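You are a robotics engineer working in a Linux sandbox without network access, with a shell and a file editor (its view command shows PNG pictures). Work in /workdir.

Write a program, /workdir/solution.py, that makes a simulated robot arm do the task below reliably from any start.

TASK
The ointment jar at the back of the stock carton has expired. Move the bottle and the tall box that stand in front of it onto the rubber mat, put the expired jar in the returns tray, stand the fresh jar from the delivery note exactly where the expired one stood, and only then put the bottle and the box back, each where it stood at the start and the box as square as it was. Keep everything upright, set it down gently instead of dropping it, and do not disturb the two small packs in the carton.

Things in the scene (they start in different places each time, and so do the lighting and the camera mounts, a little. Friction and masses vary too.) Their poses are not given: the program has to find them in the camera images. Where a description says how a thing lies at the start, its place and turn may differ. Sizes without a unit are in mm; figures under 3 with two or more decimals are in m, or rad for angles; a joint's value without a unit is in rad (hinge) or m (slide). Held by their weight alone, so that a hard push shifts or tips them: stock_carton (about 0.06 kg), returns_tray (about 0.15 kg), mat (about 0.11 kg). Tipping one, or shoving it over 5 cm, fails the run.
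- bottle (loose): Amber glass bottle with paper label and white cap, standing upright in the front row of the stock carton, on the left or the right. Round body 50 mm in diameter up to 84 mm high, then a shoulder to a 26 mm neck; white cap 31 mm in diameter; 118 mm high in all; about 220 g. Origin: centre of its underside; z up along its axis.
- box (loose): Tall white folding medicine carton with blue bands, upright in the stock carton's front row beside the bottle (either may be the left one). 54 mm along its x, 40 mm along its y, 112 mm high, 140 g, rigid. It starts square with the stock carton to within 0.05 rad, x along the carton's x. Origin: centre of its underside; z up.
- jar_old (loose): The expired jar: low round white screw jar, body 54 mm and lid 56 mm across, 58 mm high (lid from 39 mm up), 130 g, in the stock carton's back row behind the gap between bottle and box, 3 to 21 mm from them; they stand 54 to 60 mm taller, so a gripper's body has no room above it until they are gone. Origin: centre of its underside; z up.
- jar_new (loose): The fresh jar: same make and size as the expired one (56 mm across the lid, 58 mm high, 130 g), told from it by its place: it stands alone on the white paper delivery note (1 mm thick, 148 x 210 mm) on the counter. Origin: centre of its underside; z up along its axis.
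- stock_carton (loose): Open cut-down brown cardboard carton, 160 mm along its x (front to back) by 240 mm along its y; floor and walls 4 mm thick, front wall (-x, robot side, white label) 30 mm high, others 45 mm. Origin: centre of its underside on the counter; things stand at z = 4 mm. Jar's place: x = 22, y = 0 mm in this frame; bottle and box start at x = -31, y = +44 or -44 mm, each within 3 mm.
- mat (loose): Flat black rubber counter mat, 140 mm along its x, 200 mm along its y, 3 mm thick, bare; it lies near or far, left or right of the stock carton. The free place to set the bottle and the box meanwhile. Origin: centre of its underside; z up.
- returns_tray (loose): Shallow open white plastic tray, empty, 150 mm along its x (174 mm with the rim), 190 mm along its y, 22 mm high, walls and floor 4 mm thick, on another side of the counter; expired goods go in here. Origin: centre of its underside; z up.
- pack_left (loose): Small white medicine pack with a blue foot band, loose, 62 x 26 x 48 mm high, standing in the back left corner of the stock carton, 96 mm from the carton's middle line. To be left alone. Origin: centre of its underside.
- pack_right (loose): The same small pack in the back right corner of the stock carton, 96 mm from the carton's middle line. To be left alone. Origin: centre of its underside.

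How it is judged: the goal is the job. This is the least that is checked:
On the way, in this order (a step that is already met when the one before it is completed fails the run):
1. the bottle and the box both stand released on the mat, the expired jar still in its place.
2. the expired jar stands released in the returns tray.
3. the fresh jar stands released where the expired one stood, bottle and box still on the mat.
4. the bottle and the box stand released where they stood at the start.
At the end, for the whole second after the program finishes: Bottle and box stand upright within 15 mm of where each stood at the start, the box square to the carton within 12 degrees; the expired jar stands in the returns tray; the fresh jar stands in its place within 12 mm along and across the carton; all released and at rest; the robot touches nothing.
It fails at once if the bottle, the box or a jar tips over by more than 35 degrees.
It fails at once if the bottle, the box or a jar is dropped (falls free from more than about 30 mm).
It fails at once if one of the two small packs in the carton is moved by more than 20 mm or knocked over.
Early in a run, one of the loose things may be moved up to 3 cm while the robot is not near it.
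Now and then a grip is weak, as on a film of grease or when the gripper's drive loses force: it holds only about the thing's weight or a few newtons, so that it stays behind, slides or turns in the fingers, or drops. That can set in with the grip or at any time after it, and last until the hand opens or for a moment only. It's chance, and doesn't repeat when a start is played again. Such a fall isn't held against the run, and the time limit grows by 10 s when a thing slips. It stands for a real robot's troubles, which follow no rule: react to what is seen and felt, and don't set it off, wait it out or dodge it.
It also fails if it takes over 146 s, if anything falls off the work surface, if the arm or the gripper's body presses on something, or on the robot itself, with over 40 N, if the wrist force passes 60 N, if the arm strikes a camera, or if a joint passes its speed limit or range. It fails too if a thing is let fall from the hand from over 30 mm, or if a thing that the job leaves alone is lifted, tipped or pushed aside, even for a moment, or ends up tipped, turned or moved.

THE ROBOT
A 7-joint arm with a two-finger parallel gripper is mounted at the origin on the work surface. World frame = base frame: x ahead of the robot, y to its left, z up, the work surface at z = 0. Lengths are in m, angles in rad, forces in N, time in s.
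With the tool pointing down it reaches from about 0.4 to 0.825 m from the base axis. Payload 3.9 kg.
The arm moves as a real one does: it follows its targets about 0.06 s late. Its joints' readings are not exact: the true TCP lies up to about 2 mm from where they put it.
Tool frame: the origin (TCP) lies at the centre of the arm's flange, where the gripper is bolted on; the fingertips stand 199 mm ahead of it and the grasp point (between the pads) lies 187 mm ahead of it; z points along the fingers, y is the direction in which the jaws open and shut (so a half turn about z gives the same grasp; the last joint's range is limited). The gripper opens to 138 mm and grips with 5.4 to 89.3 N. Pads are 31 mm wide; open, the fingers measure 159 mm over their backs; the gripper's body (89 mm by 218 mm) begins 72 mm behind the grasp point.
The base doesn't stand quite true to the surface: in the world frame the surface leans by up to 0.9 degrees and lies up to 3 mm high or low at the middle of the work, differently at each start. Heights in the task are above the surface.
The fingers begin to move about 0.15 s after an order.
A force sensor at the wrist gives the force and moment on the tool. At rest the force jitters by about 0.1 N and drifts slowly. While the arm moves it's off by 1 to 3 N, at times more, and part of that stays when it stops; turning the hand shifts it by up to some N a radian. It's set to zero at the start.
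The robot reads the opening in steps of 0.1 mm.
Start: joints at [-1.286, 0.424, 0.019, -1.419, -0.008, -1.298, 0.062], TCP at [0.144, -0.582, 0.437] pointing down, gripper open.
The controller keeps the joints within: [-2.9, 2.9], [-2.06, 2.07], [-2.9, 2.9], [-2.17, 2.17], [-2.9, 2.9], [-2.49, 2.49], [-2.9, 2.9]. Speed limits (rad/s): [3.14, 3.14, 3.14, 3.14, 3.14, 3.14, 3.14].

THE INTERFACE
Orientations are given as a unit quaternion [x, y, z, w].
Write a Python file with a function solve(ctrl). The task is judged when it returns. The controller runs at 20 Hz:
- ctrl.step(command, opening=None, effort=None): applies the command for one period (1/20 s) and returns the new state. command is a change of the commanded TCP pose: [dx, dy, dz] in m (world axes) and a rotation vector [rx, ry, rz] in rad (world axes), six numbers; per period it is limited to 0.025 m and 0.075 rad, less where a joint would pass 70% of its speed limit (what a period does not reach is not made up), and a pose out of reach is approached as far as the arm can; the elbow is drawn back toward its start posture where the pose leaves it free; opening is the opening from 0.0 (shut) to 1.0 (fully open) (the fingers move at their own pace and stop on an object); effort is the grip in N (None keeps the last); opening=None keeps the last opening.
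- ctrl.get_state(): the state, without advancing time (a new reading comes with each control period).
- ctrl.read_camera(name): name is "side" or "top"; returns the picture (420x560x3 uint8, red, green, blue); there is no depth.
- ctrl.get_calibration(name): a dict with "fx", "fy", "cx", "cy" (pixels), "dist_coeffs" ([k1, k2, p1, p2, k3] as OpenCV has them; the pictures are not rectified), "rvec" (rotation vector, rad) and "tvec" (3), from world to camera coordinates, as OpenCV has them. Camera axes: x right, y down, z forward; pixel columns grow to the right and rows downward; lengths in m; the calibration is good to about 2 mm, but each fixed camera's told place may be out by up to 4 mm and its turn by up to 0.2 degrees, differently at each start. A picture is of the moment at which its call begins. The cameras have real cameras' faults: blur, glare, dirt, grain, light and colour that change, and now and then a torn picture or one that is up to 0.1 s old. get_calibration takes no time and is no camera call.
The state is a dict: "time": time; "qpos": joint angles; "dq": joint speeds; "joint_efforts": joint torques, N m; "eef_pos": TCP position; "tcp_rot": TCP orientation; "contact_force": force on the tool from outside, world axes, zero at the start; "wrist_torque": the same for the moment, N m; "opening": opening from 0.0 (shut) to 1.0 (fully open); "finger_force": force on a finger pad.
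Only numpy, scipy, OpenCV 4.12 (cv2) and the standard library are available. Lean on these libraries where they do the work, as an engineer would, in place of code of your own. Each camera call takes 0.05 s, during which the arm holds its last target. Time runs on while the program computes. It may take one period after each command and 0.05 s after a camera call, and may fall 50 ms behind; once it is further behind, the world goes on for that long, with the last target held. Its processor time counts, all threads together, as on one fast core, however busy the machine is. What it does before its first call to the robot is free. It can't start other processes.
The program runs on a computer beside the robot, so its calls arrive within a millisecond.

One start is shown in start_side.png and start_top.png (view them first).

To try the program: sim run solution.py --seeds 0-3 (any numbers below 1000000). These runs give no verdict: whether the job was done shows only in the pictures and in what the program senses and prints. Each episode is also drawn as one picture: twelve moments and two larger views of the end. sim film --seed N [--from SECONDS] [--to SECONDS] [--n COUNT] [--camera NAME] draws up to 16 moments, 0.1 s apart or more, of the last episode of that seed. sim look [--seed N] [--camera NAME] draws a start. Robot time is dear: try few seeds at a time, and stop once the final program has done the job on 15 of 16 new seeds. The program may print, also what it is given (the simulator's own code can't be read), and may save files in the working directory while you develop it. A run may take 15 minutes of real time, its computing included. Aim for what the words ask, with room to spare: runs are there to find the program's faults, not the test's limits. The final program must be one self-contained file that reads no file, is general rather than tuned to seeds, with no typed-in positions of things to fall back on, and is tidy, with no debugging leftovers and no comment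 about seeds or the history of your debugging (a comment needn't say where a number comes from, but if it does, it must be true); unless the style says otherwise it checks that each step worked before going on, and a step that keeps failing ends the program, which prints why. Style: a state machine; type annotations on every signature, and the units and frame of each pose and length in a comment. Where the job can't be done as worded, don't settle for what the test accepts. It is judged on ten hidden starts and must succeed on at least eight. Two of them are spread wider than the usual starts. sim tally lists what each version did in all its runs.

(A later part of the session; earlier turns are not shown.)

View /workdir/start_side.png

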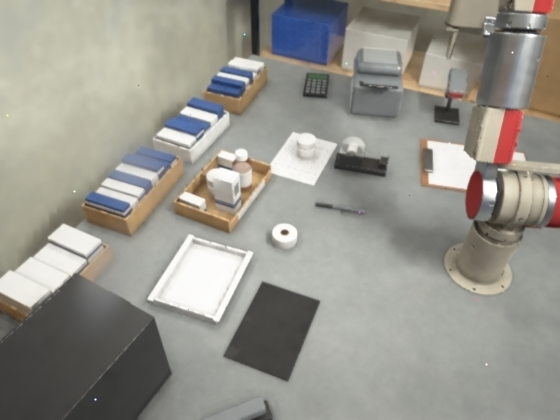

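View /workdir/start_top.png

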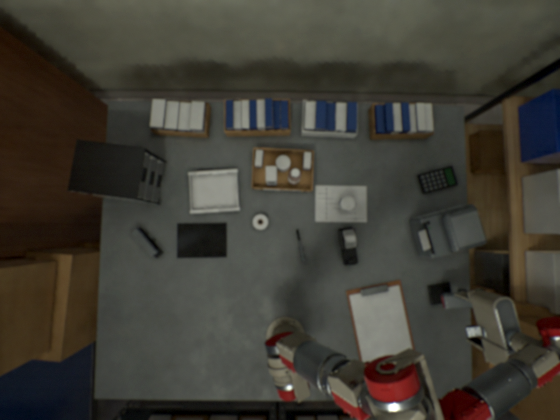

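```bash
cd /workdir && cat -n solution.py | sed -n 1,480p
```

```bash
cd /workdir && cat -n solution.py | sed -n 480,1000p
```

View /workdir/pics/film_65_113.png

```text
     1	"""Swap the expired ointment jar in the stock carton for the fresh one.
     2	
     3	Lengths are in m, angles in rad, forces in N and times in s. Positions are in the world (robot base)
     4	frame unless a comment names another; a yaw is a turn about the world's z axis. A thing's own frame has
     5	its origin at the centre of its underside, z up. Things are found by fitting their known outlines to
     6	the edges in both cameras' pictures, and a state machine moves them one at a time.
     7	"""
     8	from __future__ import annotations
     9	
    10	import itertools
    11	from collections import deque
    12	from dataclasses import dataclass, replace
    13	from enum import Enum, auto
    14	from typing import Any, Callable, NamedTuple, Protocol, Sequence
    15	
    16	import cv2
    17	import numpy as np
    18	from scipy import fft
    19	from scipy.optimize import least_squares
    20	from scipy.spatial.transform import Rotation
    21	
    22	Array = np.ndarray
    23	
    24	
    25	class Controller(Protocol):
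    26	    def step(self, command: Array, opening: float | None = None, effort: float | None = None) -> dict[str, Any]: ...
    27	    def get_state(self) -> dict[str, Any]: ...
    28	    def read_camera(self, name: str) -> Array: ...
    29	    def get_calibration(self, name: str) -> dict[str, Any]: ...
    30	
    31	
    32	# ------------------------------------------------------------------------------------------ geometry
    33	
    34	UP = np.array([0.0, 0.0, 1.0])
    35	
    36	
    37	def turn(yaw: float) -> Array:
    38	    """Rotation matrix of a yaw (rad)."""
    39	    c, s = np.cos(yaw), np.sin(yaw)
    40	    return np.array([[c, -s, 0.0], [s, c, 0.0], [0.0, 0.0, 1.0]])
    41	
    42	
    43	def wrap(angle: float, period: float = 2 * np.pi) -> float:
    44	    """The equivalent angle (rad) nearest to zero."""
    45	    return (angle + period / 2) % period - period / 2
    46	
    47	
    48	def apart(a: Array, b: Array) -> float:
    49	    """Horizontal distance (m) between two points of one frame."""
    50	    return float(np.hypot(a[0] - b[0], a[1] - b[1]))
    51	
    52	
    53	def slab(dx: float, dy: float, *heights: float) -> Array:
    54	    """Corners of a dx by dy rectangle at each height (m, thing's frame)."""
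    55	    return np.array([(sx * dx / 2, sy * dy / 2, z) for z in heights for sx in (-1, 1) for sy in (-1, 1)])
    56	
    57	
    58	def drum(diameter: float, *heights: float) -> Array:
    59	    """Points around a circle at each height (m, thing's frame)."""
    60	    angles = np.linspace(0, 2 * np.pi, 24, endpoint=False)
    61	    return np.array([(diameter / 2 * np.cos(a), diameter / 2 * np.sin(a), z) for z in heights for a in angles])
    62	
    63	
    64	class Part(NamedTuple):
    65	    """A convex piece whose outline shows in a picture."""
    66	    corners: Array  # m, thing's frame
    67	    cue: str = "any"  # what the outline is: "any" edge, or one with a "bright" or a "brown" inside
    68	    weight: float = 1.0  # negative turns the cue round
    69	
    70	
    71	@dataclass(frozen=True, eq=False)
    72	class Shape:
    73	    parts: tuple[Part, ...]  # later parts hide earlier ones
    74	    size: tuple[float, float, float]  # m, along the thing's x, y and z
    75	    round: bool = False
    76	    solid: bool = True  # hides what is behind it
    77	    floor: float = 0.0  # m, height at which things stand on or in it
    78	    grip_height: float = 0.0  # m, height of the grasp point over its underside
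    79	
    80	
    81	MAT = Shape((Part(slab(0.140, 0.200, 0.003), "bright", -1.0),), (0.140, 0.200, 0.003), solid=False, floor=0.003)
    82	NOTE = Shape((Part(slab(0.148, 0.210, 0.001), "bright"),), (0.148, 0.210, 0.001), solid=False, floor=0.001)
    83	TRAY = Shape((Part(slab(0.174, 0.196, 0.022), "bright"), Part(slab(0.142, 0.182, 0.022), "bright", -0.5)),
    84	             (0.174, 0.196, 0.022), solid=False, floor=0.004)
    85	PACK_PLACES = np.array([[0.037, 0.096, 0.004], [0.037, -0.096, 0.004]])  # m, carton frame
    86	CARTON = Shape((Part(slab(0.160, 0.240, 0.0, 0.045), "brown"),
    87	                *(Part(slab(0.062, 0.026, 0.048) + place, "bright") for place in PACK_PLACES)),
    88	               (0.160, 0.240, 0.045), solid=False, floor=0.004)
    89	PACK = Shape((), (0.062, 0.026, 0.048))
    90	BOX = Shape((Part(slab(0.054, 0.040, 0.0, 0.024)), Part(slab(0.054, 0.040, 0.024, 0.037)),  # foot, blue band
    91	             Part(slab(0.054, 0.040, 0.037, 0.112)), Part(slab(0.054, 0.040, 0.112))),
    92	            (0.054, 0.040, 0.112), grip_height=0.072)
    93	JAR = Shape((Part(drum(0.054, 0.0, 0.039)), Part(drum(0.056, 0.039, 0.058)), Part(drum(0.056, 0.058)),
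    94	             Part(drum(0.056, 0.058), "bright", 0.7)),  # the bright lid tells a jar from its shadow
    95	            (0.056, 0.056, 0.058), round=True, grip_height=0.034)
    96	BOTTLE = Shape((Part(drum(0.050, 0.0, 0.014), "any", 0.6),  # foot
    97	                Part(drum(0.050, 0.014, 0.064)),  # label
    98	                Part(np.vstack([drum(0.050, 0.064, 0.084), drum(0.026, 0.098)])),  # shoulder
    99	                Part(drum(0.031, 0.102, 0.118))),  # cap
   100	               (0.050, 0.050, 0.118), round=True, grip_height=0.066)
   101	FINGERTIP = 0.012  # m, fingertips below the grasp point
   102	PALM_HEIGHT = 0.072  # m, gripper's body above the grasp point
   103	# The gripper's pieces have their origins level with the grasp point.
   104	FINGER = Shape((Part(slab(0.031, 0.0105, -FINGERTIP, PALM_HEIGHT)),), (0.031, 0.0105, PALM_HEIGHT))
   105	PALM = Shape((Part(slab(0.060, 0.218, PALM_HEIGHT, 0.170)),), (0.060, 0.218, 0.170))
   106	
   107	
   108	@dataclass(frozen=True, eq=False)
   109	class Body:
   110	    """An upright thing at a place."""
   111	    shape: Shape
   112	    pos: Array  # m, world frame, centre of its underside
   113	    yaw: float = 0.0  # rad, world frame
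   114	    score: float = 0.0  # how well its outline met the pictures' edges: 0 for chance, about 1 at best
   115	
   116	    @property
   117	    def top(self) -> float:
   118	        """Height of its top (m, world frame)."""
   119	        return self.pos[2] + self.shape.size[2]
   120	
   121	    def world(self, local: Sequence[float] | Array) -> Array:
   122	        """Points (m) from its own frame into the world frame."""
   123	        return np.asarray(local) @ turn(self.yaw).T + self.pos
   124	
   125	    def local(self, points: Array) -> Array:
   126	        """Points (m) from the world frame into its own frame."""
   127	        return (points - self.pos) @ turn(self.yaw)
   128	
   129	    def rim(self) -> Array:
   130	        """Points (m, world frame) around the edge of its underside."""
   131	        dx, dy, _ = self.shape.size
   132	        if self.shape.round:
   133	            return self.world(drum(dx, 0.0))
   134	        return self.world(np.vstack([slab(dx, dy, 0.0), slab(dx, 0.0, 0.0), slab(0.0, dy, 0.0)]))
   135	
   136	    def distance(self, points: Array) -> Array:
   137	        """Horizontal distance (m) of world points from its footprint, negative inside."""
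   138	        flat = self.local(points)[..., :2]
   139	        if self.shape.round:
   140	            return np.linalg.norm(flat, axis=-1) - self.shape.size[0] / 2
   141	        over = np.abs(flat) - np.array(self.shape.size[:2]) / 2
   142	        return np.linalg.norm(np.maximum(over, 0), axis=-1) + np.minimum(over.max(axis=-1), 0)
   143	
   144	
   145	# -------------------------------------------------------------------------------------------- vision
   146	
   147	class Camera:
   148	    def __init__(self, calibration: dict[str, Any]) -> None:
   149	        self.fx, self.fy, self.cx, self.cy = (float(calibration[key]) for key in ("fx", "fy", "cx", "cy"))  # px
   150	        self.distortion = [float(k) for k in calibration["dist_coeffs"]]
   151	        self.rot = cv2.Rodrigues(np.asarray(calibration["rvec"], float))[0]  # world axes to camera axes
   152	        self.pos = -self.rot.T @ np.asarray(calibration["tvec"], float)  # m, world frame
   153	
   154	    def project(self, points: Array) -> Array:
   155	        """Pixels of world points (m); as cv2.projectPoints, without the cost of its Jacobians."""
   156	        seen = (points - self.pos).astype(np.float32) @ self.rot.T.astype(np.float32)
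   157	        x, y = seen[..., 0] / seen[..., 2], seen[..., 1] / seen[..., 2]
   158	        k1, k2, p1, p2, k3 = self.distortion
   159	        r2 = x * x + y * y
   160	        gain = 1 + r2 * (k1 + r2 * (k2 + r2 * k3)) + 2 * p1 * y + 2 * p2 * x
   161	        return np.stack([(x * gain + p2 * r2) * self.fx + self.cx, (y * gain + p1 * r2) * self.fy + self.cy], -1)
   162	
   163	
   164	def edge_fields(image: Array) -> dict[str, Array]:
   165	    """Per cue, a gradient image scaled by the local contrast, so that faint and strong edges count alike.
   166	
   167	    The "any" field holds the doubled angle, which is the same for both senses of an edge.
   168	    """
   169	    smooth = cv2.GaussianBlur(image, (0, 0), 0.6)
   170	    luma = cv2.transform(smooth, np.array([[0.3, 0.4, 0.3]], np.float32))
   171	    brown = cv2.GaussianBlur((smooth[..., 0] - smooth[..., 2]) / (luma + 0.15 * float(luma.mean())), (0, 0), 0.7)
   172	    fields = {}
   173	    for cue, plane, noise_factor in (("bright", luma, 1.0), ("brown", brown, 3.0)):
   174	        gx, gy = cv2.Scharr(plane, -1, 1, 0), cv2.Scharr(plane, -1, 0, 1)
   175	        size = cv2.magnitude(gx, gy) + 1e-6
   176	        noise = noise_factor * float(np.median(size[::4, ::4]))
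   177	        gain = 1 / (cv2.GaussianBlur(size, (0, 0), 3) + noise + 0.3 * size)
   178	        fields[cue] = cv2.merge([gx * gain, gy * gain])
   179	        if cue == "bright":
   180	            fields["any"] = cv2.merge([(gx * gx - gy * gy) * gain / size, 2 * gx * gy * gain / size])
   181	    return fields
   182	
   183	
   184	class View:
   185	    """What one camera shows, from three or more frames of a still scene."""
   186	
   187	    def __init__(self, camera: Camera, frames: Sequence[Array]) -> None:
   188	        stack = np.array(frames, np.float32)
   189	        levels = stack[:, ::4, ::4].mean(axis=(1, 2), keepdims=True) + 1e-3
   190	        stack *= levels.mean(axis=0) / levels
   191	        self.camera = camera
   192	        # Leaving out each pixel's extremes removes a torn or stale frame.
   193	        self.image = (stack.sum(axis=0) - stack.max(axis=0) - stack.min(axis=0)) / (len(stack) - 2)
   194	        self.fields = edge_fields(self.image)
   195	        # An edge that is missing where the picture is blown out tells little against a pose.
   196	        darkest = cv2.erode(cv2.cvtColor(self.image, cv2.COLOR_RGB2GRAY), np.ones((5, 5), np.uint8))
   197	        self.trust = np.where(darkest > 245, 0.35, 1.0).astype(np.float32)
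   198	
   199	    def outline(self, body: Body, others: Sequence[Body]) -> list[tuple[Part, Array, Array]]:
   200	        """Per part, the visible points of its outline (m, world frame) and the edge expected at each."""
   201	        camera = self.camera
   202	        cover = np.zeros(self.image.shape[:2], np.uint8)
   203	
   204	        def hide(corners: Array) -> None:
   205	            cv2.fillConvexPoly(cover, np.rint(cv2.convexHull(camera.project(corners))).astype(np.int32), 1)
   206	
   207	        for other in others:
   208	            if not body.shape.solid or apart(other.pos, camera.pos) <= apart(body.pos, camera.pos):
   209	                for part in other.shape.parts:
   210	                    hide(other.world(part.corners))
   211	        pieces = []
   212	        for part in reversed(body.shape.parts):
   213	            corners = body.world(part.corners)
   214	            ring = corners[cv2.convexHull(camera.project(corners), returnPoints=False)[:, 0]]
   215	            ring = np.vstack([ring, ring[:1]])
   216	            sides = np.diff(camera.project(ring), axis=0)  # px
   217	            arc = np.r_[0, np.cumsum(np.linalg.norm(sides, axis=1))]
   218	            at = np.arange(0.5, arc[-1], 1.5 if body.shape.solid else 3.0)
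   219	            points = np.column_stack([np.interp(at, arc, axis) for axis in ring.T])
   220	            along = sides[np.searchsorted(arc, at) - 1]
   221	            inward = np.arctan2(along[:, 0], -along[:, 1]) * (2 if part.cue == "any" else 1)
   222	            expected = part.weight * np.column_stack([np.cos(inward), np.sin(inward)]).astype(np.float32)
   223	            shown = cv2.remap(cover, camera.project(points[None]), None, cv2.INTER_NEAREST, borderValue=1)[0] == 0
   224	            if shown.any():
   225	                pieces.append((part, points[shown], expected[shown]))
   226	            if body.shape.solid and np.ptp(part.corners[:, 2]) > 0:
   227	                hide(corners)
   228	        return pieces
   229	
   230	    def match(self, body: Body, shifts: Array, others: Sequence[Body]) -> tuple[Array, float]:
   231	        """Summed edge agreement of the body at each shift (m, world axes), and the weight of that sum."""
   232	        total, weight = np.zeros(len(shifts)), 0.0
   233	        for part, points, expected in self.outline(body, others):
   234	            pixels = self.camera.project(points + shifts[:, None])
   235	            found = cv2.remap(self.fields[part.cue], pixels, None, cv2.INTER_LINEAR)
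   236	            total += found.reshape(len(shifts), -1) @ expected.ravel()
   237	            trust = cv2.remap(self.trust, self.camera.project(points[None]), None, cv2.INTER_NEAREST)
   238	            weight += float(trust.sum()) * abs(part.weight)
   239	        return total, weight
   240	
   241	
   242	def fit(views: Sequence[View], guess: Body, radius: float, swing: float = 0.0,
   243	        others: Sequence[Body] = (), levels: int = 3) -> Body:
   244	    """The best pose within radius (m) and swing (rad) of the guess, on ever finer grids."""
   245	    best = guess
   246	    step = 0.003  # m
   247	    for _ in range(levels):
   248	        yaw_step = 2 * step / max(guess.shape.size[:2])  # rad
   249	        turns = 0 if guess.shape.round else int(np.ceil(swing / yaw_step))
   250	        ticks = np.arange(-np.ceil(radius / step), np.ceil(radius / step) + 1) * step
   251	        shifts = np.array([(x, y, 0.0) for x in ticks for y in ticks if np.hypot(x, y) < radius + step])
   252	        tried = []
   253	        for yaw in best.yaw + np.arange(-turns, turns + 1) * yaw_step:
   254	            totals, weights = zip(*(view.match(replace(best, yaw=yaw), shifts, others) for view in views))
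   255	            scores = sum(totals) / max(sum(weights), 1.0)
   256	            tried.append(Body(best.shape, best.pos + shifts[scores.argmax()], yaw, float(scores.max())))
   257	        best = max(tried, key=lambda body: body.score)
   258	        radius, swing, step = step, min(swing, 0.39 * yaw_step), 0.4 * step
   259	    return best
   260	
   261	
   262	CELL = 0.004  # m, grid on which the counter is searched
   263	GRID = np.dstack(np.meshgrid(np.arange(0.10, 0.95, CELL), np.arange(-0.70, 0.70, CELL)))  # m, world x and y
   264	SEARCH_RING = (0.33, 0.88)  # m from the base axis: the arm's reach and a margin
   265	
   266	
   267	def candidates(views: Sequence[View], shape: Shape, swing: float) -> list[Body]:
   268	    """The likeliest poses of a low rectangular thing anywhere in reach, turned by up to swing (rad).
   269	
   270	    The view that shows it better counts for more, as glare can hide it from the other altogether.
   271	    """
   272	    rows, columns = GRID.shape[:2]
   273	    plane = np.dstack([GRID, np.full((rows, columns), shape.size[2])])
   274	    fields = [edge_fields(cv2.remap(view.image, view.camera.project(plane), None, cv2.INTER_LINEAR,
   275	                                    borderMode=cv2.BORDER_REPLICATE)) for view in views]
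   276	    half = int(np.hypot(*shape.size[:2]) / 2 / CELL) + 4
   277	    window = np.dstack(np.meshgrid(*[np.arange(-half, half + 1) * CELL] * 2))
   278	    padded = [fft.next_fast_len(n + half, real=True) for n in (rows, columns)]
   279	    spectra = {part.cue: fft.rfft2([cv2.split(field[part.cue]) for field in fields], padded) for part in shape.parts}
   280	    yaws = np.arange(-swing, swing + 1e-6, 0.08)
   281	    layers = []
   282	    for yaw in yaws:
   283	        local = window @ turn(yaw)[:2, :2]
   284	        sketches = dict.fromkeys(spectra, 0.0)
   285	        for part in shape.parts:
   286	            depth = np.minimum(local - part.corners.min(axis=0)[:2], part.corners.max(axis=0)[:2] - local)
   287	            sketches[part.cue] += part.weight * np.tanh(np.minimum(depth[..., 0], depth[..., 1]) / CELL)
   288	        product = sum(spectra[cue] * fft.rfft2(np.flip(np.array(np.gradient(sketch), np.float32)), padded)
   289	                      for cue, sketch in sketches.items())
   290	        per_view = fft.irfft2(product.sum(axis=1), padded)[:, half:half + rows, half:half + columns]
   291	        layers.append(per_view.mean(axis=0) + per_view.max(axis=0))
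   292	    scores, best_yaw = np.max(layers, axis=0), yaws[np.argmax(layers, axis=0)]
   293	    reach = np.linalg.norm(GRID, axis=-1)
   294	    scores[(reach < SEARCH_RING[0]) | (reach > SEARCH_RING[1])] = -np.inf
   295	    found = []
   296	    for _ in range(4):
   297	        cell = np.unravel_index(scores.argmax(), scores.shape)
   298	        guess = Body(shape, np.r_[GRID[cell], 0.0], best_yaw[cell])
   299	        worse, better = sorted((fit([view], guess, 0.012, 0.04, levels=1) for view in views), key=lambda b: b.score)
   300	        found.append(replace(better, score=0.75 * better.score + 0.25 * worse.score))
   301	        scores[np.linalg.norm(GRID - GRID[cell], axis=-1) < 0.04] = -np.inf
   302	    return found
   303	
   304	
   305	def align(views: Sequence[View], marks: Sequence[Body]) -> None:
   306	    """Correct two cameras by the likeliest errors of mounts and counter that make them agree on the marks."""
   307	    middle = np.mean([mark.pos for mark in marks], axis=0)  # m, world frame
   308	    fits = [[fit([view], mark, 0.015, 0.02) for mark in marks] for view in views]
   309	    seen = [np.array([body.world(UP * body.shape.size[2] / 2) for body in row]) for row in fits]  # m, world frame
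   310	    told = [(view.camera.rot, view.camera.pos) for view in views]
   311	    spread = np.array([[0.001 if mark.shape in (MAT, NOTE) else 0.0025] for mark in marks])  # m
   312	    spread[np.min([[body.score for body in row] for row in fits], axis=0) < 0.45] = 0.02
   313	
   314	    def corrected(errors: Array) -> list[tuple[Array, Array]]:
   315	        """Camera poses for errors in standard deviations: the counter's lean and height, then each mount."""
   316	        lean = Rotation.from_rotvec([0.006 * errors[0], 0.006 * errors[1], 0.0]).as_matrix()
   317	        return [(rot @ Rotation.from_rotvec(0.0015 * mount[:3]).as_matrix() @ lean.T,
   318	                 lean @ (pos + 0.002 * mount[3:] - middle) + middle + 0.0018 * errors[2] * UP)
   319	                for (rot, pos), mount in zip(told, errors[3:].reshape(-1, 6))]
   320	
   321	    def misfit(errors: Array) -> Array:
   322	        spots = []
   323	        for points, (rot, pos), (new_rot, new_pos) in zip(seen, told, corrected(errors)):
   324	            rays = (points - pos) @ rot.T @ new_rot
   325	            spots.append(new_pos + rays * (points[:, 2:] - new_pos[2]) / rays[:, 2:])
   326	        gaps = (spots[0] - spots[1])[:, :2] / spread
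   327	        return np.r_[errors, (gaps / (1 + (gaps / 2) ** 2) ** 0.25).ravel()]
   328	
   329	    for view, pose in zip(views, corrected(least_squares(misfit, np.zeros(15), ftol=1e-3).x)):
   330	        view.camera.rot, view.camera.pos = pose
   331	
   332	
   333	def hang(view: View, held: Body, yaw: float, width: float) -> float:
   334	    """How far (m) a thing hangs below where it was gripped by jaws of this yaw (rad) and width (m)."""
   335	    palm = Body(PALM, held.pos + UP * held.shape.grip_height, yaw)
   336	    hand = [palm, *(Body(FINGER, palm.world([0.0, side * (width + FINGER.size[1]) / 2, 0.0]), yaw) for side in (-1, 1))]
   337	    sideways = np.cross(UP, view.camera.pos - held.pos) / apart(view.camera.pos, held.pos)
   338	    depths, offsets = np.arange(-0.010, 0.056, 0.002), np.arange(-0.008, 0.009, 0.002)  # m
   339	    total, weight = view.match(held, np.array([x * sideways - z * UP for z in depths for x in offsets]), hand)
   340	    scores = total.reshape(len(depths), -1).max(axis=1) / max(weight, 1.0)
   341	    return float(depths[scores.argmax()]) if scores.max() > scores[depths < 0.011].max() + 0.12 else 0.0
   342	
   343	
   344	# --------------------------------------------------------------------------------------------- scene
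   345	
   346	STATIONS = {"carton": (CARTON, 0.64), "mat": (MAT, 1.52), "tray": (TRAY, 1.52), "note": (NOTE, 1.52)}  # swing, rad
   347	SEEN = 0.28  # least score of a thing that counts as seen
   348	SURE = 0.38  # least score of a thing that counts as clearly seen
   349	NUDGE = 0.040  # m, how far a thing is looked for around its last place
   350	
   351	
   352	class Scene:
   353	    """Where everything was last seen."""
   354	
   355	    def __init__(self) -> None:
   356	        self.stations: dict[str, Body] = {}  # what things stand on or in
   357	        self.things: dict[str, Body] = {}  # what the robot moves
   358	        self.homes: dict[str, Body] = {}  # poses at the start: m and rad, carton frame
   359	
   360	    def survey(self, views: Sequence[View]) -> str | None:
   361	        """Find everything from scratch; returns the name of something that was not seen, if any."""
   362	        options = {name: candidates(views, shape, swing) for name, (shape, swing) in STATIONS.items()}
   363	        options["note"] = [replace(note, score=note.score + fit(views, Body(JAR, note.pos), 0.05, levels=1).score)
   364	                           for note in options["note"]]
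   365	        layouts = [layout for layout in itertools.product(*options.values())
   366	                   if all(apart(a.pos, b.pos) > 0.11 for a, b in itertools.combinations(layout, 2))]
   367	        if not layouts:
   368	            return "a free place for each of carton, mat, tray and note"
   369	        layout = max(layouts, key=lambda bodies: sum(body.score for body in bodies))
   370	        align(views, layout)
   371	        self.stations = {name: fit(views, body, 0.012, 0.03) for name, body in zip(STATIONS, layout)}
   372	        carton, note = self.stations["carton"], self.stations["note"]
   373	        self.things = max((self.stock(views, side) for side in (1.0, -1.0)),
   374	                          key=lambda stock: stock["bottle"].score + stock["box"].score)
   375	        self.homes = {name: Body(body.shape, carton.local(body.pos), np.clip(body.yaw - carton.yaw, -0.03, 0.03))
   376	                      for name, body in self.things.items()}
   377	        near, far = (fit(views, Body(JAR, note.world(UP * NOTE.floor)), radius) for radius in (0.042, 0.075))
   378	        self.things["jar_new"] = far if far.score > near.score + 0.15 else near
   379	        # White on white, the fresh jar may be faint; the width of the grip will confirm it.
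   380	        return next((name for name, body in (self.stations | self.things).items()
   381	                     if body.score < (SEEN / 2 if name == "jar_new" else SEEN)), None)
   382	
   383	    def stock(self, views: Sequence[View], side: float) -> dict[str, Body]:
   384	        """The carton's contents, supposing the bottle is on the left (side 1) or on the right (-1)."""
   385	        carton = self.stations["carton"]
   386	        places = {"bottle": (BOTTLE, -0.031, 0.044 * side), "box": (BOX, -0.031, -0.044 * side),
   387	                  "jar_old": (JAR, 0.022, 0.0)}  # m, carton frame
   388	        guesses = {name: Body(shape, carton.world([x, y, CARTON.floor]), carton.yaw)
   389	                   for name, (shape, x, y) in places.items()}
   390	        return {name: fit(views, body, 0.009, 0.05, [other for other in guesses.values() if other is not body])
   391	                for name, body in guesses.items()}
   392	
   393	    def others(self, name: str) -> list[Body]:
   394	        return [body for other, body in self.things.items() if other != name]
   395	
   396	    def follow(self, views: Sequence[View], name: str, last: Body) -> Body:
   397	        """A thing's pose close to the last one, unless it fits clearly better further off."""
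   398	        others = self.others(name)
   399	        near = fit(views, last, 0.006, 0.1 if last.shape.solid else 0.02, others)
   400	        far = fit(views, last, NUDGE, 0.3 if last.shape.solid else 0.06, others, levels=1)
   401	        return fit(views, far, 0.003, 0.06, others) if far.score > near.score + 0.12 else near
   402	
   403	    def shift(self, name: str, now: Body) -> None:
   404	        """Note a station's new pose; it takes along what stands on it."""
   405	        last, self.stations[name] = self.stations[name], now
   406	        for thing, body in self.things.items():
   407	            if last.distance(body.pos) < 0:
   408	                self.things[thing] = replace(body, pos=now.world(last.local(body.pos)), yaw=body.yaw + now.yaw - last.yaw)
   409	
   410	    def update(self, views: Sequence[View]) -> None:
   411	        """Follow whatever has moved."""
   412	        for name, last in self.stations.items():
   413	            now = self.follow(views, name, last)
   414	            if now.score > SEEN and (apart(now.pos, last.pos) > 0.003 or abs(now.yaw - last.yaw) > 0.03):
   415	                self.shift(name, now)
   416	        for name, last in self.things.items():
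   417	            now = self.follow(views, name, last)
   418	            self.things[name] = now if now.score > SEEN else replace(last, score=now.score)
   419	
   420	    def search(self, views: Sequence[View], name: str, near: Array) -> bool:
   421	        """Look widely around a world point (m) for a thing that has left the hand; True if it is found upright."""
   422	        last, others = self.things[name], self.others(name)
   423	        spots = [self.on_floor(near[:2] + shift) for shift in itertools.product((-0.07, 0.0, 0.07), repeat=2)]
   424	        found = [fit(views, replace(last, pos=spot), 0.05, np.pi / 2, others, levels=1) for spot in spots]
   425	        found = [body for body in found if all(other.distance(body.pos) > 0.012 for other in others)]
   426	        best = max(found, key=lambda body: body.score, default=last)
   427	        self.things[name] = fit(views, replace(best, pos=self.on_floor(best.pos)), 0.006, 0.1, others)
   428	        return self.things[name].score > (SEEN if last.shape is JAR else SURE)
   429	
   430	    def on_floor(self, point: Array) -> Array:
   431	        """The point (m, world frame) put down on whatever is under it."""
   432	        floors = [station.shape.floor for station in self.stations.values() if station.distance(np.r_[point[:2], 0.0]) < 0]
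   433	        return np.r_[point[:2], max(floors, default=0.0)]
   434	
   435	    def obstacles(self, name: str) -> list[Body]:
   436	        """All known things that stand up from the counter, but for the named one."""
   437	        carton = self.stations["carton"]
   438	        bodies = self.others(name) + [Body(PACK, carton.world(place), carton.yaw) for place in PACK_PLACES]
   439	        for station, wall in ((carton, 0.004), (self.stations["tray"], 0.016)):  # wall thickness, m
   440	            dx, dy, height = station.shape.size
   441	            for side in (-0.5, 0.5):
   442	                bodies += [Body(Shape((), (wall, dy, height)), station.world([side * (dx - wall), 0, 0]), station.yaw),
   443	                           Body(Shape((), (dx, wall, height)), station.world([0, side * (dy - wall), 0]), station.yaw)]
   444	        return bodies
   445	
   446	
   447	# ----------------------------------------------------------------------------------------------- arm
   448	
   449	PERIOD = 0.05  # s
   450	TOOL_LENGTH = 0.187  # m, from the TCP to the grasp point
   451	FULL_OPENING = 0.138  # m
   452	GRIP_FORCE = 20.0  # N; the thing slides in the fingers before the wrist is overloaded
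   453	FIRM_FORCE = 70.0  # N, asked for when the grip fades
   454	TURN_SPEED = 1.1  # rad/s
   455	SWAY = 14  # periods in one swing of the arm about its base; speeding up over that long leaves it still
   456	
   457	
   458	def never() -> bool:
   459	    return False
   460	
   461	
   462	def raised(pose: Array, height: float) -> Array:
   463	    """The hand pose at another height (m, world z)."""
   464	    return np.r_[pose[:2], height, pose[3]]
   465	
   466	
   467	class Arm:
   468	    """Moves the hand, fingers down. A hand pose is [x, y, z, yaw]: the grasp point (m, world frame) and
   469	    the yaw (rad) of the tool's x axis; the jaws shut at right angles to that axis."""
   470	
   471	    def __init__(self, ctrl: Controller) -> None:
   472	        self.ctrl = ctrl
   473	        self.state = ctrl.get_state()
   474	        self.target = np.zeros(4)
   475	        self.target = self.pose
   476	        self.trims = 0  # readings taken so far of the offset between target and hand
   477	        self.jaws = self.width  # m, commanded opening
   478	        self.effort = GRIP_FORCE  # N
   479	
   480	    @property
```

```text
   480	    @property
   481	    def pose(self) -> Array:
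   482	        """The measured hand pose."""
   483	        axes = Rotation.from_quat(self.state["tcp_rot"]).as_matrix()
   484	        yaw = self.target[3] + wrap(np.arctan2(axes[1, 0], axes[0, 0]) - self.target[3])
   485	        return np.r_[self.state["eef_pos"] + TOOL_LENGTH * axes[:, 2], yaw]
   486	
   487	    @property
   488	    def width(self) -> float:
   489	        """The measured opening (m)."""
   490	        return self.state["opening"] * FULL_OPENING
   491	
   492	    @property
   493	    def force(self) -> Array:
   494	        """Force on the hand (N, world axes)."""
   495	        return np.asarray(self.state["contact_force"])
   496	
   497	    @property
   498	    def weak(self) -> bool:
   499	        """The jaws are told to grip but hardly press."""
   500	        return self.jaws == 0.0 and self.state["finger_force"] < GRIP_FORCE / 2
   501	
   502	    def tick(self, target: Array | None = None, trim: Array | float = 0.0) -> None:
   503	        """One period toward a hand pose, with a further change of the TCP (m and rad, world axes)."""
   504	        target = self.target if target is None else target
   505	        change = target - self.target
   506	        self.state = self.ctrl.step(np.r_[change[:3], 0.0, 0.0, change[3]] + trim,
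   507	                                    float(np.clip(self.jaws / FULL_OPENING, 0.0, 1.0)), self.effort)
   508	        self.target = target
   509	
   510	    def move(self, poses: Array, speed: float, ramp: int, stop: Callable[[], bool] = never) -> bool:
   511	        """Run through one or more hand poses at speed (m/s), reached over ramp periods; False if stopped."""
   512	        corners = np.vstack([self.target, poses])
   513	        legs = np.diff(corners, axis=0)
   514	        seconds = np.maximum(np.linalg.norm(legs[:, :3], axis=1) / speed, np.abs(legs[:, 3]) / TURN_SPEED)
   515	        times = np.r_[0.0, np.cumsum(seconds + 1e-6)]
   516	        ticks = np.linspace(0.0, times[-1], int(times[-1] / PERIOD) + 2)
   517	        window = np.convolve(np.ones(ramp) / ramp, np.ones(2) / 2)
   518	        steps = np.column_stack([np.convolve(np.diff(np.interp(ticks, times, axis)), window) for axis in corners.T])
   519	        for target in self.target + np.cumsum(steps, axis=0):
   520	            self.tick(target)
   521	            if self.weak:
   522	                self.effort = FIRM_FORCE
   523	            if stop():
   524	                return False
   525	        return True
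   526	
   527	    def settle(self, tolerance: float, stop: Callable[[], bool] = never) -> bool:
   528	        """Wait until the hand stays within tolerance (m) of its target; False if it is left well off.
   529	
   530	        Meanwhile the mean offset is trimmed away, with a gain that soon falls too low to excite the sway.
   531	        """
   532	        swings: list[float] = []  # m, amplitudes
   533	        while len(swings) < 36 and not stop():
   534	            before = self.pose[:3]
   535	            attitude = Rotation.from_euler("xz", [np.pi, self.target[3]])
   536	            error = np.r_[self.target[:3] + TOOL_LENGTH * UP - self.state["eef_pos"],
   537	                          (attitude * Rotation.from_quat(self.state["tcp_rot"]).inv()).as_rotvec()]
   538	            self.trims += 1
   539	            self.tick(trim=error * max(1.5 / (self.trims + 12), 0.015))
   540	            now = self.pose[:3]
   541	            swings.append(float(np.linalg.norm([now - self.target[:3], (now - before) * SWAY / (2 * np.pi)])))
   542	            if len(swings) == 14 and min(swings) > 0.007:
   543	                self.trims = min(self.trims, 10)  # the offset itself has changed
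   544	            if self.trims > 25 and len(swings) >= 3 and max(swings[-3:]) < tolerance:
   545	                break
   546	        return min(swings[-8:], default=0.0) < 0.010
   547	
   548	    def halt(self) -> None:
   549	        """Take back the height by which the target has run ahead of the hand."""
   550	        self.tick(raised(self.target, self.pose[2]))
   551	
   552	    def shut(self, width: float) -> None:
   553	        """Close gently on a thing of the given width (m), then grip."""
   554	        self.effort = GRIP_FORCE
   555	        while self.jaws > width:
   556	            self.jaws -= 0.005
   557	            self.tick()
   558	        self.jaws = 0.0
   559	        widths = []
   560	        while len(widths) < 6 or (np.ptp(widths[-3:]) > 0.0004 and len(widths) < 20):
   561	            self.tick()
   562	            widths.append(self.width)
   563	
   564	    def open(self, width: float) -> None:
   565	        """Open the jaws to the given width (m)."""
   566	        self.jaws = width
   567	        for _ in range(15):
   568	            self.tick()
   569	            if self.width > width - 0.002:
   570	                break
   571	
   572	
   573	# ------------------------------------------------------------------------------------------ planning
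   574	
   575	FINGER_GAP = 0.015  # m, between each open finger and the thing
   576	PALM_POINTS = np.array([(x, y, PALM_HEIGHT) for x in np.linspace(-0.065, 0.045, 6)
   577	                        for y in np.linspace(-0.11, 0.11, 11)])  # m, hand frame: underside of body and bracket
   578	CLUTTER_HEIGHT = 0.080  # m, allowed for the odds and ends on the counter
   579	TRAVEL_HEIGHT = 0.18  # m, world z of the grasp point when the hand moves empty
   580	PARK = np.array([0.26, -0.45, 0.25, -1.05])  # hand pose that leaves both cameras a clear view
   581	WRIST_RANGE = 2.3  # rad, largest hand yaw relative to the arm's bearing
   582	
   583	
   584	def grip_width(body: Body, yaw: float) -> float:
   585	    """The thing's width (m) between the jaws of a hand at this yaw (rad)."""
   586	    return body.shape.size[1] if abs(wrap(yaw - body.yaw, np.pi)) < np.pi / 4 else body.shape.size[0]
   587	
   588	
   589	class HandEye:
   590	    """Learns how far the cameras place things from where the hand finds them, as a linear field."""
   591	
   592	    NOISE = 0.0015  # m, of one observation
   593	
   594	    def __init__(self) -> None:
   595	        self.rows, self.values = np.eye(6), np.zeros(6)  # the prior: no offset
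   596	
   597	    @staticmethod
   598	    def basis(point: Array) -> Array:
   599	        """Offset (m, world x and y) at a world point per standard deviation of each coefficient."""
   600	        return np.kron([0.005, 0.008 * (point[0] - 0.55), 0.008 * point[1]], np.eye(2))
   601	
   602	    def offset(self, point: Array) -> Array:
   603	        """From where the hand finds a world point to where the cameras see it (m, world axes)."""
   604	        return np.r_[self.basis(point) @ np.linalg.lstsq(self.rows, self.values, rcond=None)[0], 0.0]
   605	
   606	    def learn(self, before: Array, pick: Array, place: Array, after: Array) -> None:
   607	        """From a thing seen before and after (m, world frame) a move between two hand poses.
   608	
   609	        The jaws centre the thing between them, while its offset along the pads is carried over.
   610	        """
   611	        carried = np.outer(turn(place[3])[:2, 0], turn(pick[3])[:2, 0])
   612	        value = (after - place[:3])[:2] - carried @ (before - pick[:3])[:2]  # m
   613	        surprise = value - self.offset(after)[:2] + carried @ self.offset(before)[:2]  # m
   614	        if np.linalg.norm(surprise) < (0.016 if len(self.values) == 6 else 0.012):
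   615	            self.rows = np.vstack([self.rows, (self.basis(after) - carried @ self.basis(before)) / self.NOISE])
   616	            self.values = np.r_[self.values, value / self.NOISE]
   617	
   618	
   619	class Spot(NamedTuple):
   620	    """One end of a move."""
   621	    body: Body  # the thing standing there, as the cameras see it
   622	    hand: Array  # the hand pose that grips it there
   623	    sidestep: Array  # change of hand pose that keeps it clear of its neighbours on the way up or down
   624	
   625	
   626	class Plan(NamedTuple):
   627	    source: Spot
   628	    target: Spot
   629	    width: float  # m, between the jaws
   630	
   631	
   632	class Planner:
   633	    """Plans the move of one thing among the others."""
   634	
   635	    def __init__(self, scene: Scene, hand_eye: HandEye, name: str) -> None:
   636	        self.scene, self.hand_eye = scene, hand_eye
   637	        self.body = scene.things[name]
   638	        self.obstacles = scene.obstacles(name)
   639	
   640	    def clearance(self, points: Array, enough: float) -> float:
   641	        """Least distance (m), up to enough, of level world points from whatever reaches their height."""
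   642	        return min([enough] + [other.distance(points).min() for other in self.obstacles
   643	                               if other.top + 0.012 > points[0, 2]])
   644	
   645	    def merit(self, body: Body, yaw: float) -> float:
   646	        """How good (m, mostly clearance) a yaw (rad) is for the open hand around the body."""
   647	        if abs(yaw - np.arctan2(body.pos[1], body.pos[0])) > WRIST_RANGE:
   648	            return -np.inf
   649	        hand = Body(body.shape, body.world(UP * body.shape.grip_height), yaw)
   650	        inner = grip_width(body, yaw) / 2 + FINGER_GAP  # m, hand frame
   651	        fingers = hand.world([(x, side * y, -FINGERTIP) for x in (-0.0155, 0.0, 0.0155)
   652	                              for y in (inner, inner + 0.0105) for side in (-1, 1)])
   653	        palm = hand.world(PALM_POINTS)
   654	        # Beyond the outermost stations stands equipment of unknown height.
   655	        edges = [station.rim()[:, 1] for station in self.scene.stations.values()]
   656	        overhang = max(palm[:, 1].max() - np.max(edges), np.min(edges) - palm[:, 1].min())  # m
   657	        # Gripping across the carton inside it and along it outside shows HandEye both directions.
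   658	        carton = self.scene.stations["carton"]
   659	        usual = carton.yaw + (0.0 if carton.distance(body.pos) < 0 else np.pi / 2)  # rad
   660	        return (self.clearance(fingers, 0.012) + self.clearance(palm, 0.025) - 0.3 * max(overhang + 0.02, 0.0)
   661	                - 0.004 * abs(wrap(yaw - usual, np.pi)) - 0.0005 * abs(yaw - PARK[3]))
   662	
   663	    def spot(self, body: Body, yaw: float) -> Spot:
   664	        """The hand pose, with this yaw (rad), and the sidestep for the body's place."""
   665	        edge = body.rim() + 0.02 * UP
   666	        shifts = [np.array([x, y, 0.0]) for x, y in itertools.product(np.linspace(-0.009, 0.009, 7), repeat=2)]
   667	        shift = max(shifts, key=lambda d: self.clearance(edge + d, 0.018) - 0.3 * np.linalg.norm(d))
   668	        grasp_point = body.world(UP * body.shape.grip_height) - self.hand_eye.offset(body.pos)
   669	        return Spot(body, np.r_[grasp_point, yaw], np.r_[shift, 0.0])
   670	
   671	    def plan(self, goal: Body, any_quarter: bool) -> Plan:
   672	        """The best yaws at both ends; any_quarter lets the box end up turned by right angles."""
   673	        body = self.body
   674	        if body.shape.round:
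   675	            yaws = self.scene.stations["carton"].yaw + np.arange(-9, 10) * np.pi / 8
   676	            pick, place = (max(yaws, key=lambda yaw: self.merit(end, yaw)) for end in (body, goal))
   677	        else:
   678	            quarters = np.arange(4) * np.pi / 2
   679	            goals = [replace(goal, yaw=goal.yaw + quarter) for quarter in (quarters if any_quarter else [0.0])]
   680	            options = [(wrap(body.yaw + quarter), wrap(end.yaw + quarter), end) for quarter in quarters for end in goals]
   681	            pick, place, goal = max(options, key=lambda option: (
   682	                self.merit(body, option[0]) + self.merit(option[2], option[1]) - 0.2 * grip_width(body, option[0])))
   683	        return Plan(self.spot(body, pick), self.spot(goal, place), grip_width(body, pick))
   684	
   685	    def carry_height(self, plan: Plan) -> float:
   686	        """World z (m) of the grasp point at which the held thing clears all that is under its way."""
   687	        way = np.linspace(plan.source.body.pos, plan.target.body.pos, 60)
   688	        tops = [other.top for other in self.obstacles if other.distance(way).min() < 0.052]
   689	        return max([CLUTTER_HEIGHT, *tops]) + 0.02 + self.body.shape.grip_height
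   690	
   691	
   692	# ------------------------------------------------------------------------------------- state machine
   693	
   694	MAT_SLOT = 0.045  # m, from the mat's centre along its y
   695	COMFORT = (0.425, 0.80)  # m from the base axis, where the arm reaches with ease
   696	ATTEMPTS = 4  # per step
   697	TIME_LIMIT = 146.0  # s
   698	MOVE_TIME = 16.0  # s, for one try at a step
   699	
   700	
   701	class State(Enum):
   702	    SURVEY = auto()
   703	    DECIDE = auto()
   704	    APPROACH = auto()
   705	    GRASP = auto()
   706	    LIFT = auto()
   707	    CARRY = auto()
   708	    SET_DOWN = auto()
   709	    RELEASE = auto()
   710	    RECOVER = auto()
   711	    INSPECT = auto()
   712	    REVIEW = auto()
   713	    DONE = auto()
   714	    FAILED = auto()
   715	
   716	
   717	class Step(NamedTuple):
   718	    thing: str
   719	    station: str
   720	    goal: Body  # m and rad, station frame
   721	    aim: float  # m; a thing further off its goal is set again if there is time
   722	    limit: float  # m; a thing further off its goal is not in place
   723	
   724	
   725	class Restocker:
   726	    """Works through the steps. Each state has a method of its name, which returns the next state."""
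   727	
   728	    def __init__(self, ctrl: Controller) -> None:
   729	        self.ctrl = ctrl
   730	        self.arm = Arm(ctrl)
   731	        self.cameras: dict[str, Camera] = {}
   732	        self.scene = Scene()
   733	        self.hand_eye = HandEye()
   734	        self.steps: deque[Step] = deque()
   735	        self.finished: dict[str, Step] = {}  # the last step done for each thing
   736	        self.attempts = 0  # at the current step
   737	        self.trouble = ""  # what last went wrong
   738	        self.planner: Planner
   739	        self.plan: Plan
   740	        self.bumps = 0  # times the held thing has met something short of the floor
   741	        self.grips: list[Array] = []  # hand poses at the grip and the release of a move without trouble
   742	
   743	    def run(self) -> None:
   744	        state = State.SURVEY
   745	        while state not in (State.DONE, State.FAILED):
   746	            state = getattr(self, state.name.lower())()
   747	        self.say("job done" if state is State.DONE else f"giving up: {self.trouble}")
   748	
   749	    def say(self, text: str) -> None:
   750	        print(f"{self.ctrl.get_state()['time']:6.1f} s  {text}")
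   751	
   752	    def complain(self, trouble: str) -> None:
   753	        self.trouble = trouble
   754	        self.grips = []
   755	        self.say(trouble)
   756	
   757	    def look(self, frames: int, names: Sequence[str] = ("top", "side")) -> list[View]:
   758	        shots = [[self.ctrl.read_camera(name) for name in names] for _ in range(frames)]
   759	        return [View(self.cameras[name], pictures) for name, pictures in zip(names, zip(*shots))]
   760	
   761	    def travel(self, pose: Array) -> None:
   762	        """Take the empty hand up and then around the base to a hand pose."""
   763	        if self.arm.target[2] < TRAVEL_HEIGHT - 0.001:
   764	            self.arm.move(raised(self.arm.target, TRAVEL_HEIGHT), 0.22, 8)
   765	        ends = np.array([self.arm.target, pose])
   766	        polar = np.column_stack([np.hypot(ends[:, 0], ends[:, 1]), np.arctan2(ends[:, 1], ends[:, 0]), ends[:, 2:]])
   767	        radii, bearings, heights, yaws = np.linspace(*polar, 12)[1:].T
   768	        self.arm.move(np.column_stack([radii * np.cos(bearings), radii * np.sin(bearings), heights, yaws]), 0.47, SWAY)
   769	
   770	    def goal(self, step: Step) -> Body:
   771	        """Where a step's thing is to stand; outside the carton this gives way a little to the arm's reach."""
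   772	        station = self.scene.stations[step.station]
   773	        pos = station.world(step.goal.pos)
   774	        if step.station != "carton":
   775	            radius = np.hypot(pos[0], pos[1])
   776	            pos[0] += np.clip((np.clip(radius, *COMFORT) - radius) * radius / pos[0], -0.025, 0.025)
   777	        return Body(step.goal.shape, pos, station.yaw + step.goal.yaw)
   778	
   779	    def miss(self, step: Step) -> tuple[float, float]:
   780	        """How far (m) a step's thing stands from its goal, and how far (rad) it is turned where that matters."""
   781	        body, goal = self.scene.things[step.thing], self.goal(step)
   782	        square = body.shape is BOX and step.station == "carton"
   783	        return apart(body.pos, goal.pos), abs(wrap(body.yaw - goal.yaw, np.pi)) if square else 0.0
   784	
   785	    def held(self) -> Body:
   786	        """Where the thing in the hand is if it has not slid."""
   787	        source, pose = self.plan.source, self.arm.pose
   788	        pos = pose[:3] + self.hand_eye.offset(pose) - UP * source.body.shape.grip_height
   789	        return Body(source.body.shape, pos, source.body.yaw + pose[3] - source.hand[3])
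   790	
   791	    def sag(self) -> float:
   792	        """How far (m) the thing has slid down in the fingers, as the side camera shows it."""
   793	        return hang(self.look(3, ["side"])[0], self.held(), self.arm.pose[3], self.arm.width)
   794	
   795	    def dropped(self) -> bool:
   796	        return self.arm.width < 0.020
   797	
   798	    def slipping(self) -> bool:
   799	        return abs(self.arm.width - self.plan.width) > 0.004 or self.arm.weak
   800	
   801	    def survey(self) -> State:
   802	        """Find everything and lay out the steps."""
   803	        self.cameras = {name: Camera(self.ctrl.get_calibration(name)) for name in ("top", "side")}
   804	        missing = self.scene.survey(self.look(5))
   805	        if missing:
   806	            self.complain(f"cannot see {missing}")
   807	            self.attempts += 1
   808	            return State.SURVEY if self.attempts < ATTEMPTS else State.FAILED
   809	        things, homes, mat = self.scene.things, self.scene.homes, self.scene.stations["mat"]
   810	        # The one nearer the mat goes first and to the far slot, so that neither passes over the other.
   811	        first, second = sorted(("bottle", "box"), key=lambda name: apart(things[name].pos, mat.pos))
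   812	        far = np.copysign(MAT_SLOT, -mat.local(self.scene.stations["carton"].pos)[1])  # m, mat frame
   813	        self.steps.extend([
   814	            Step(first, "mat", Body(things[first].shape, np.array([0.0, far, MAT.floor])), 0.018, 0.022),
   815	            Step(second, "mat", Body(things[second].shape, np.array([0.0, -far, MAT.floor])), 0.018, 0.022),
   816	            Step("jar_old", "tray", Body(JAR, UP * TRAY.floor), 0.035, 0.040),
   817	            Step("jar_new", "carton", homes["jar_old"], 0.006, 0.010),
   818	            Step(second, "carton", homes[second], 0.008, 0.013),
   819	            Step(first, "carton", homes[first], 0.008, 0.013)])
   820	        self.attempts = 0
   821	        return State.DECIDE
   822	
   823	    def decide(self) -> State:
   824	        """Tick off the current step if the cameras show it done; otherwise plan a try at it."""
   825	        step = self.steps[0]
   826	        miss, skew = self.miss(step)
   827	        fussy = self.attempts < 3 and self.ctrl.get_state()["time"] + MOVE_TIME * len(self.steps) < TIME_LIMIT
   828	        if miss < (step.aim if fussy else step.limit) and skew < (0.12 if fussy else 0.18):
   829	            seen = self.scene.things[step.thing].score > SEEN
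   830	            self.say(f"{step.thing} is in place ({step.station}), "
   831	                     + (f"{miss * 1000:.0f} mm from its goal" if seen else "by touch only: it does not show clearly"))
   832	            self.finished[step.thing] = self.steps.popleft()
   833	            self.attempts = 0
   834	            return State.DECIDE if self.steps else State.REVIEW
   835	        if self.attempts and miss < 0.05:
   836	            self.complain(f"{step.thing} stands {miss * 1000:.0f} mm and {np.degrees(skew):.0f} degrees off")
   837	        if self.attempts == ATTEMPTS:
   838	            return State.FAILED
   839	        self.attempts += 1
   840	        self.planner = Planner(self.scene, self.hand_eye, step.thing)
   841	        self.plan = self.planner.plan(self.goal(step), step.station == "mat")
   842	        return State.APPROACH
   843	
   844	    def approach(self) -> State:
   845	        """Hover over the thing and check that it is still there."""
   846	        name, source = self.steps[0].thing, self.plan.source
   847	        self.arm.jaws = self.plan.width + 2 * FINGER_GAP
   848	        self.travel(raised(source.hand, TRAVEL_HEIGHT))
   849	        now = self.scene.follow(self.look(3, ["side"]), name, source.body)
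   850	        if self.attempts == 1 and now.score > SEEN and apart(now.pos, source.body.pos) > 0.010:
   851	            self.complain(f"{name} has moved")
   852	            return State.INSPECT
   853	        if not self.arm.settle(0.005):
   854	            self.complain(f"the hand does not get to {name}")
   855	            return State.INSPECT
   856	        return State.GRASP
   857	
   858	    def grasp(self) -> State:
   859	        name, arm = self.steps[0].thing, self.arm
   860	        free = arm.force[2]
   861	        if not arm.move(self.plan.source.hand, 0.12, 5, lambda: arm.force[2] - free > 7.0):
   862	            arm.halt()
   863	            self.complain(f"the fingers met something on the way down to {name}")
   864	            return State.INSPECT
   865	        arm.settle(0.004)
   866	        arm.shut(self.plan.width)
   867	        if self.slipping():
   868	            self.complain(f"no firm grip on {name}: {arm.width * 1000:.0f} mm, {arm.state['finger_force']:.0f} N")
   869	            arm.open(self.plan.width + 2 * FINGER_GAP)
   870	            return State.INSPECT
   871	        self.grips, self.bumps = [arm.pose], 0
   872	        # What the hand is off along its pads now, it must be off at the other end too.
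   873	        source, target = self.plan.source, self.plan.target
   874	        along = (arm.pose - source.hand)[:3] @ turn(source.hand[3])[:, 0]  # m
   875	        hand = target.hand + np.r_[along * turn(target.hand[3])[:, 0], 0.0]
   876	        self.plan = self.plan._replace(target=target._replace(hand=hand))
   877	        return State.LIFT
   878	
   879	    def lift(self) -> State:
   880	        """Raise the thing to carrying height; if it slips meanwhile, it goes back where it stood."""
   881	        source = self.plan.source
   882	        clear = source.hand + source.sidestep
   883	        way = [raised(clear, clear[2] + 0.015), raised(clear, self.planner.carry_height(self.plan))]
   884	        if self.arm.move(np.array(way), 0.16, 5, self.slipping) and (self.attempts > 2 or self.sag() == 0.0):
   885	            return State.CARRY
   886	        self.complain(f"{self.steps[0].thing} is slipping")
   887	        self.plan = self.plan._replace(target=source)
   888	        return State.RECOVER if self.dropped() else State.SET_DOWN
   889	
   890	    def carry(self) -> State:
   891	        """Take the thing over its goal, and follow the mat if that has been moved since the last look."""
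   892	        def over_target() -> bool:
   893	            pose = raised(self.plan.target.hand + self.plan.target.sidestep, self.arm.target[2])
   894	            return self.arm.move(pose, 0.28, SWAY, self.dropped)
   895	
   896	        if over_target() and self.steps[0].station == "mat" and self.plan.target is not self.plan.source:
   897	            last = self.scene.stations["mat"]
   898	            now = self.scene.follow(self.look(3, ["side"]), "mat", last)
   899	            if now.score > SURE and apart(now.pos, last.pos) > 0.005:
   900	                self.scene.shift("mat", now)
   901	                target = self.plan.target
   902	                self.plan = self.plan._replace(
   903	                    target=self.planner.spot(replace(target.body, pos=self.goal(self.steps[0]).pos), target.hand[3]))
   904	                over_target()
   905	        return State.RECOVER if self.dropped() else State.SET_DOWN
   906	
   907	    def lower(self, pose: Array, speed: float, ramp: int, threshold: float) -> bool:
   908	        """Go down to a hand pose; True if the wrist's load eased by threshold (N) on the way."""
   909	        arm = self.arm
   910	        hanging = arm.force[2]
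   911	        stopped = self.dropped() or not arm.move(
   912	            pose, speed, ramp, lambda: self.dropped() or arm.force[2] - hanging > threshold)
   913	        if stopped:
   914	            arm.halt()
   915	        return stopped
   916	
   917	    def set_down(self) -> State:
   918	        """Lower the thing until the wrist feels the floor."""
   919	        name, arm, target = self.steps[0].thing, self.arm, self.plan.target
   920	        floor = target.hand[2] + self.sag()  # m, world z of the grasp point at touch-down
   921	        arm.settle(0.005, self.slipping)
   922	        way = [raised(target.hand + target.sidestep, min(floor + 0.028, arm.target[2])),
   923	               raised(target.hand, min(floor + 0.012, arm.target[2]))]
   924	        if not self.lower(np.array(way), 0.09, 5, 5.0):
   925	            arm.settle(0.003, self.slipping)
   926	            self.lower(raised(target.hand, target.hand[2] - 0.014), 0.022, 1, 2.5)
   927	        if self.dropped():
   928	            return State.RECOVER
   929	        early = arm.pose[2] - target.hand[2]  # m
   930	        if self.slipping():
   931	            self.complain(f"{name} was set down with a loose grip")
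   932	            return State.RELEASE
   933	        if early < 0.013:
   934	            return State.RELEASE
   935	        self.complain(f"{name} touched down {early * 1000:.0f} mm early")
   936	        nothing_under = self.planner.clearance(self.held().rim(), 0.012) == 0.012
   937	        if target is self.plan.source or nothing_under or early - self.sag() < 0.015:
   938	            return State.RELEASE
   939	        # It may stand on a neighbour: try once more, and then take it back.
   940	        self.bumps += 1
   941	        if self.bumps == 1:
   942	            arm.move(raised(arm.target, arm.target[2] + 0.020), 0.1, 5)
   943	            return State.SET_DOWN
   944	        arm.move(raised(arm.target, self.planner.carry_height(self.plan) + min(early, 0.05)), 0.16, 5)
   945	        self.plan = self.plan._replace(target=self.plan.source)
   946	        return State.CARRY
   947	
   948	    def release(self) -> State:
   949	        self.grips.append(self.arm.pose)
   950	        self.arm.open(self.plan.width + 2 * FINGER_GAP)
   951	        self.scene.things[self.steps[0].thing] = self.plan.target.body
   952	        return State.INSPECT
   953	
   954	    def recover(self) -> State:
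   955	        """Find a thing that has left the hand."""
   956	        name = self.steps[0].thing
   957	        self.complain(f"{name} slipped out of the hand")
   958	        near = self.arm.pose
   959	        self.travel(PARK)
   960	        for _ in range(ATTEMPTS):
   961	            views = self.look(5)
   962	            if self.scene.search(views, name, near):
   963	                self.scene.update(views)
   964	                return State.DECIDE
   965	        self.complain(f"{name} fell and is not to be seen standing upright")
   966	        return State.FAILED
   967	
   968	    def inspect(self) -> State:
   969	        """Get out of the cameras' way and see where everything stands."""
   970	        self.travel(PARK)
   971	        self.scene.update(self.look(4))
   972	        body = self.scene.things[self.steps[0].thing]
   973	        if len(self.grips) == 2 and body.score > SURE:
   974	            self.hand_eye.learn(self.plan.source.body.pos, *self.grips, body.pos)
   975	        self.grips = []
   976	        return State.DECIDE
   977	
   978	    def review(self) -> State:
   979	        """Make sure that the later steps have not undone the earlier ones."""
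   980	        for name, step in self.finished.items():
   981	            miss, _ = self.miss(step)
   982	            if miss > step.limit:
   983	                self.complain(f"{name} has been pushed to {miss * 1000:.0f} mm from its place")
   984	                return State.FAILED
   985	        return State.DONE
   986	
   987	
   988	def solve(ctrl: Controller) -> None:
   989	    cv2.setNumThreads(1)
   990	    Restocker(ctrl).run()
```

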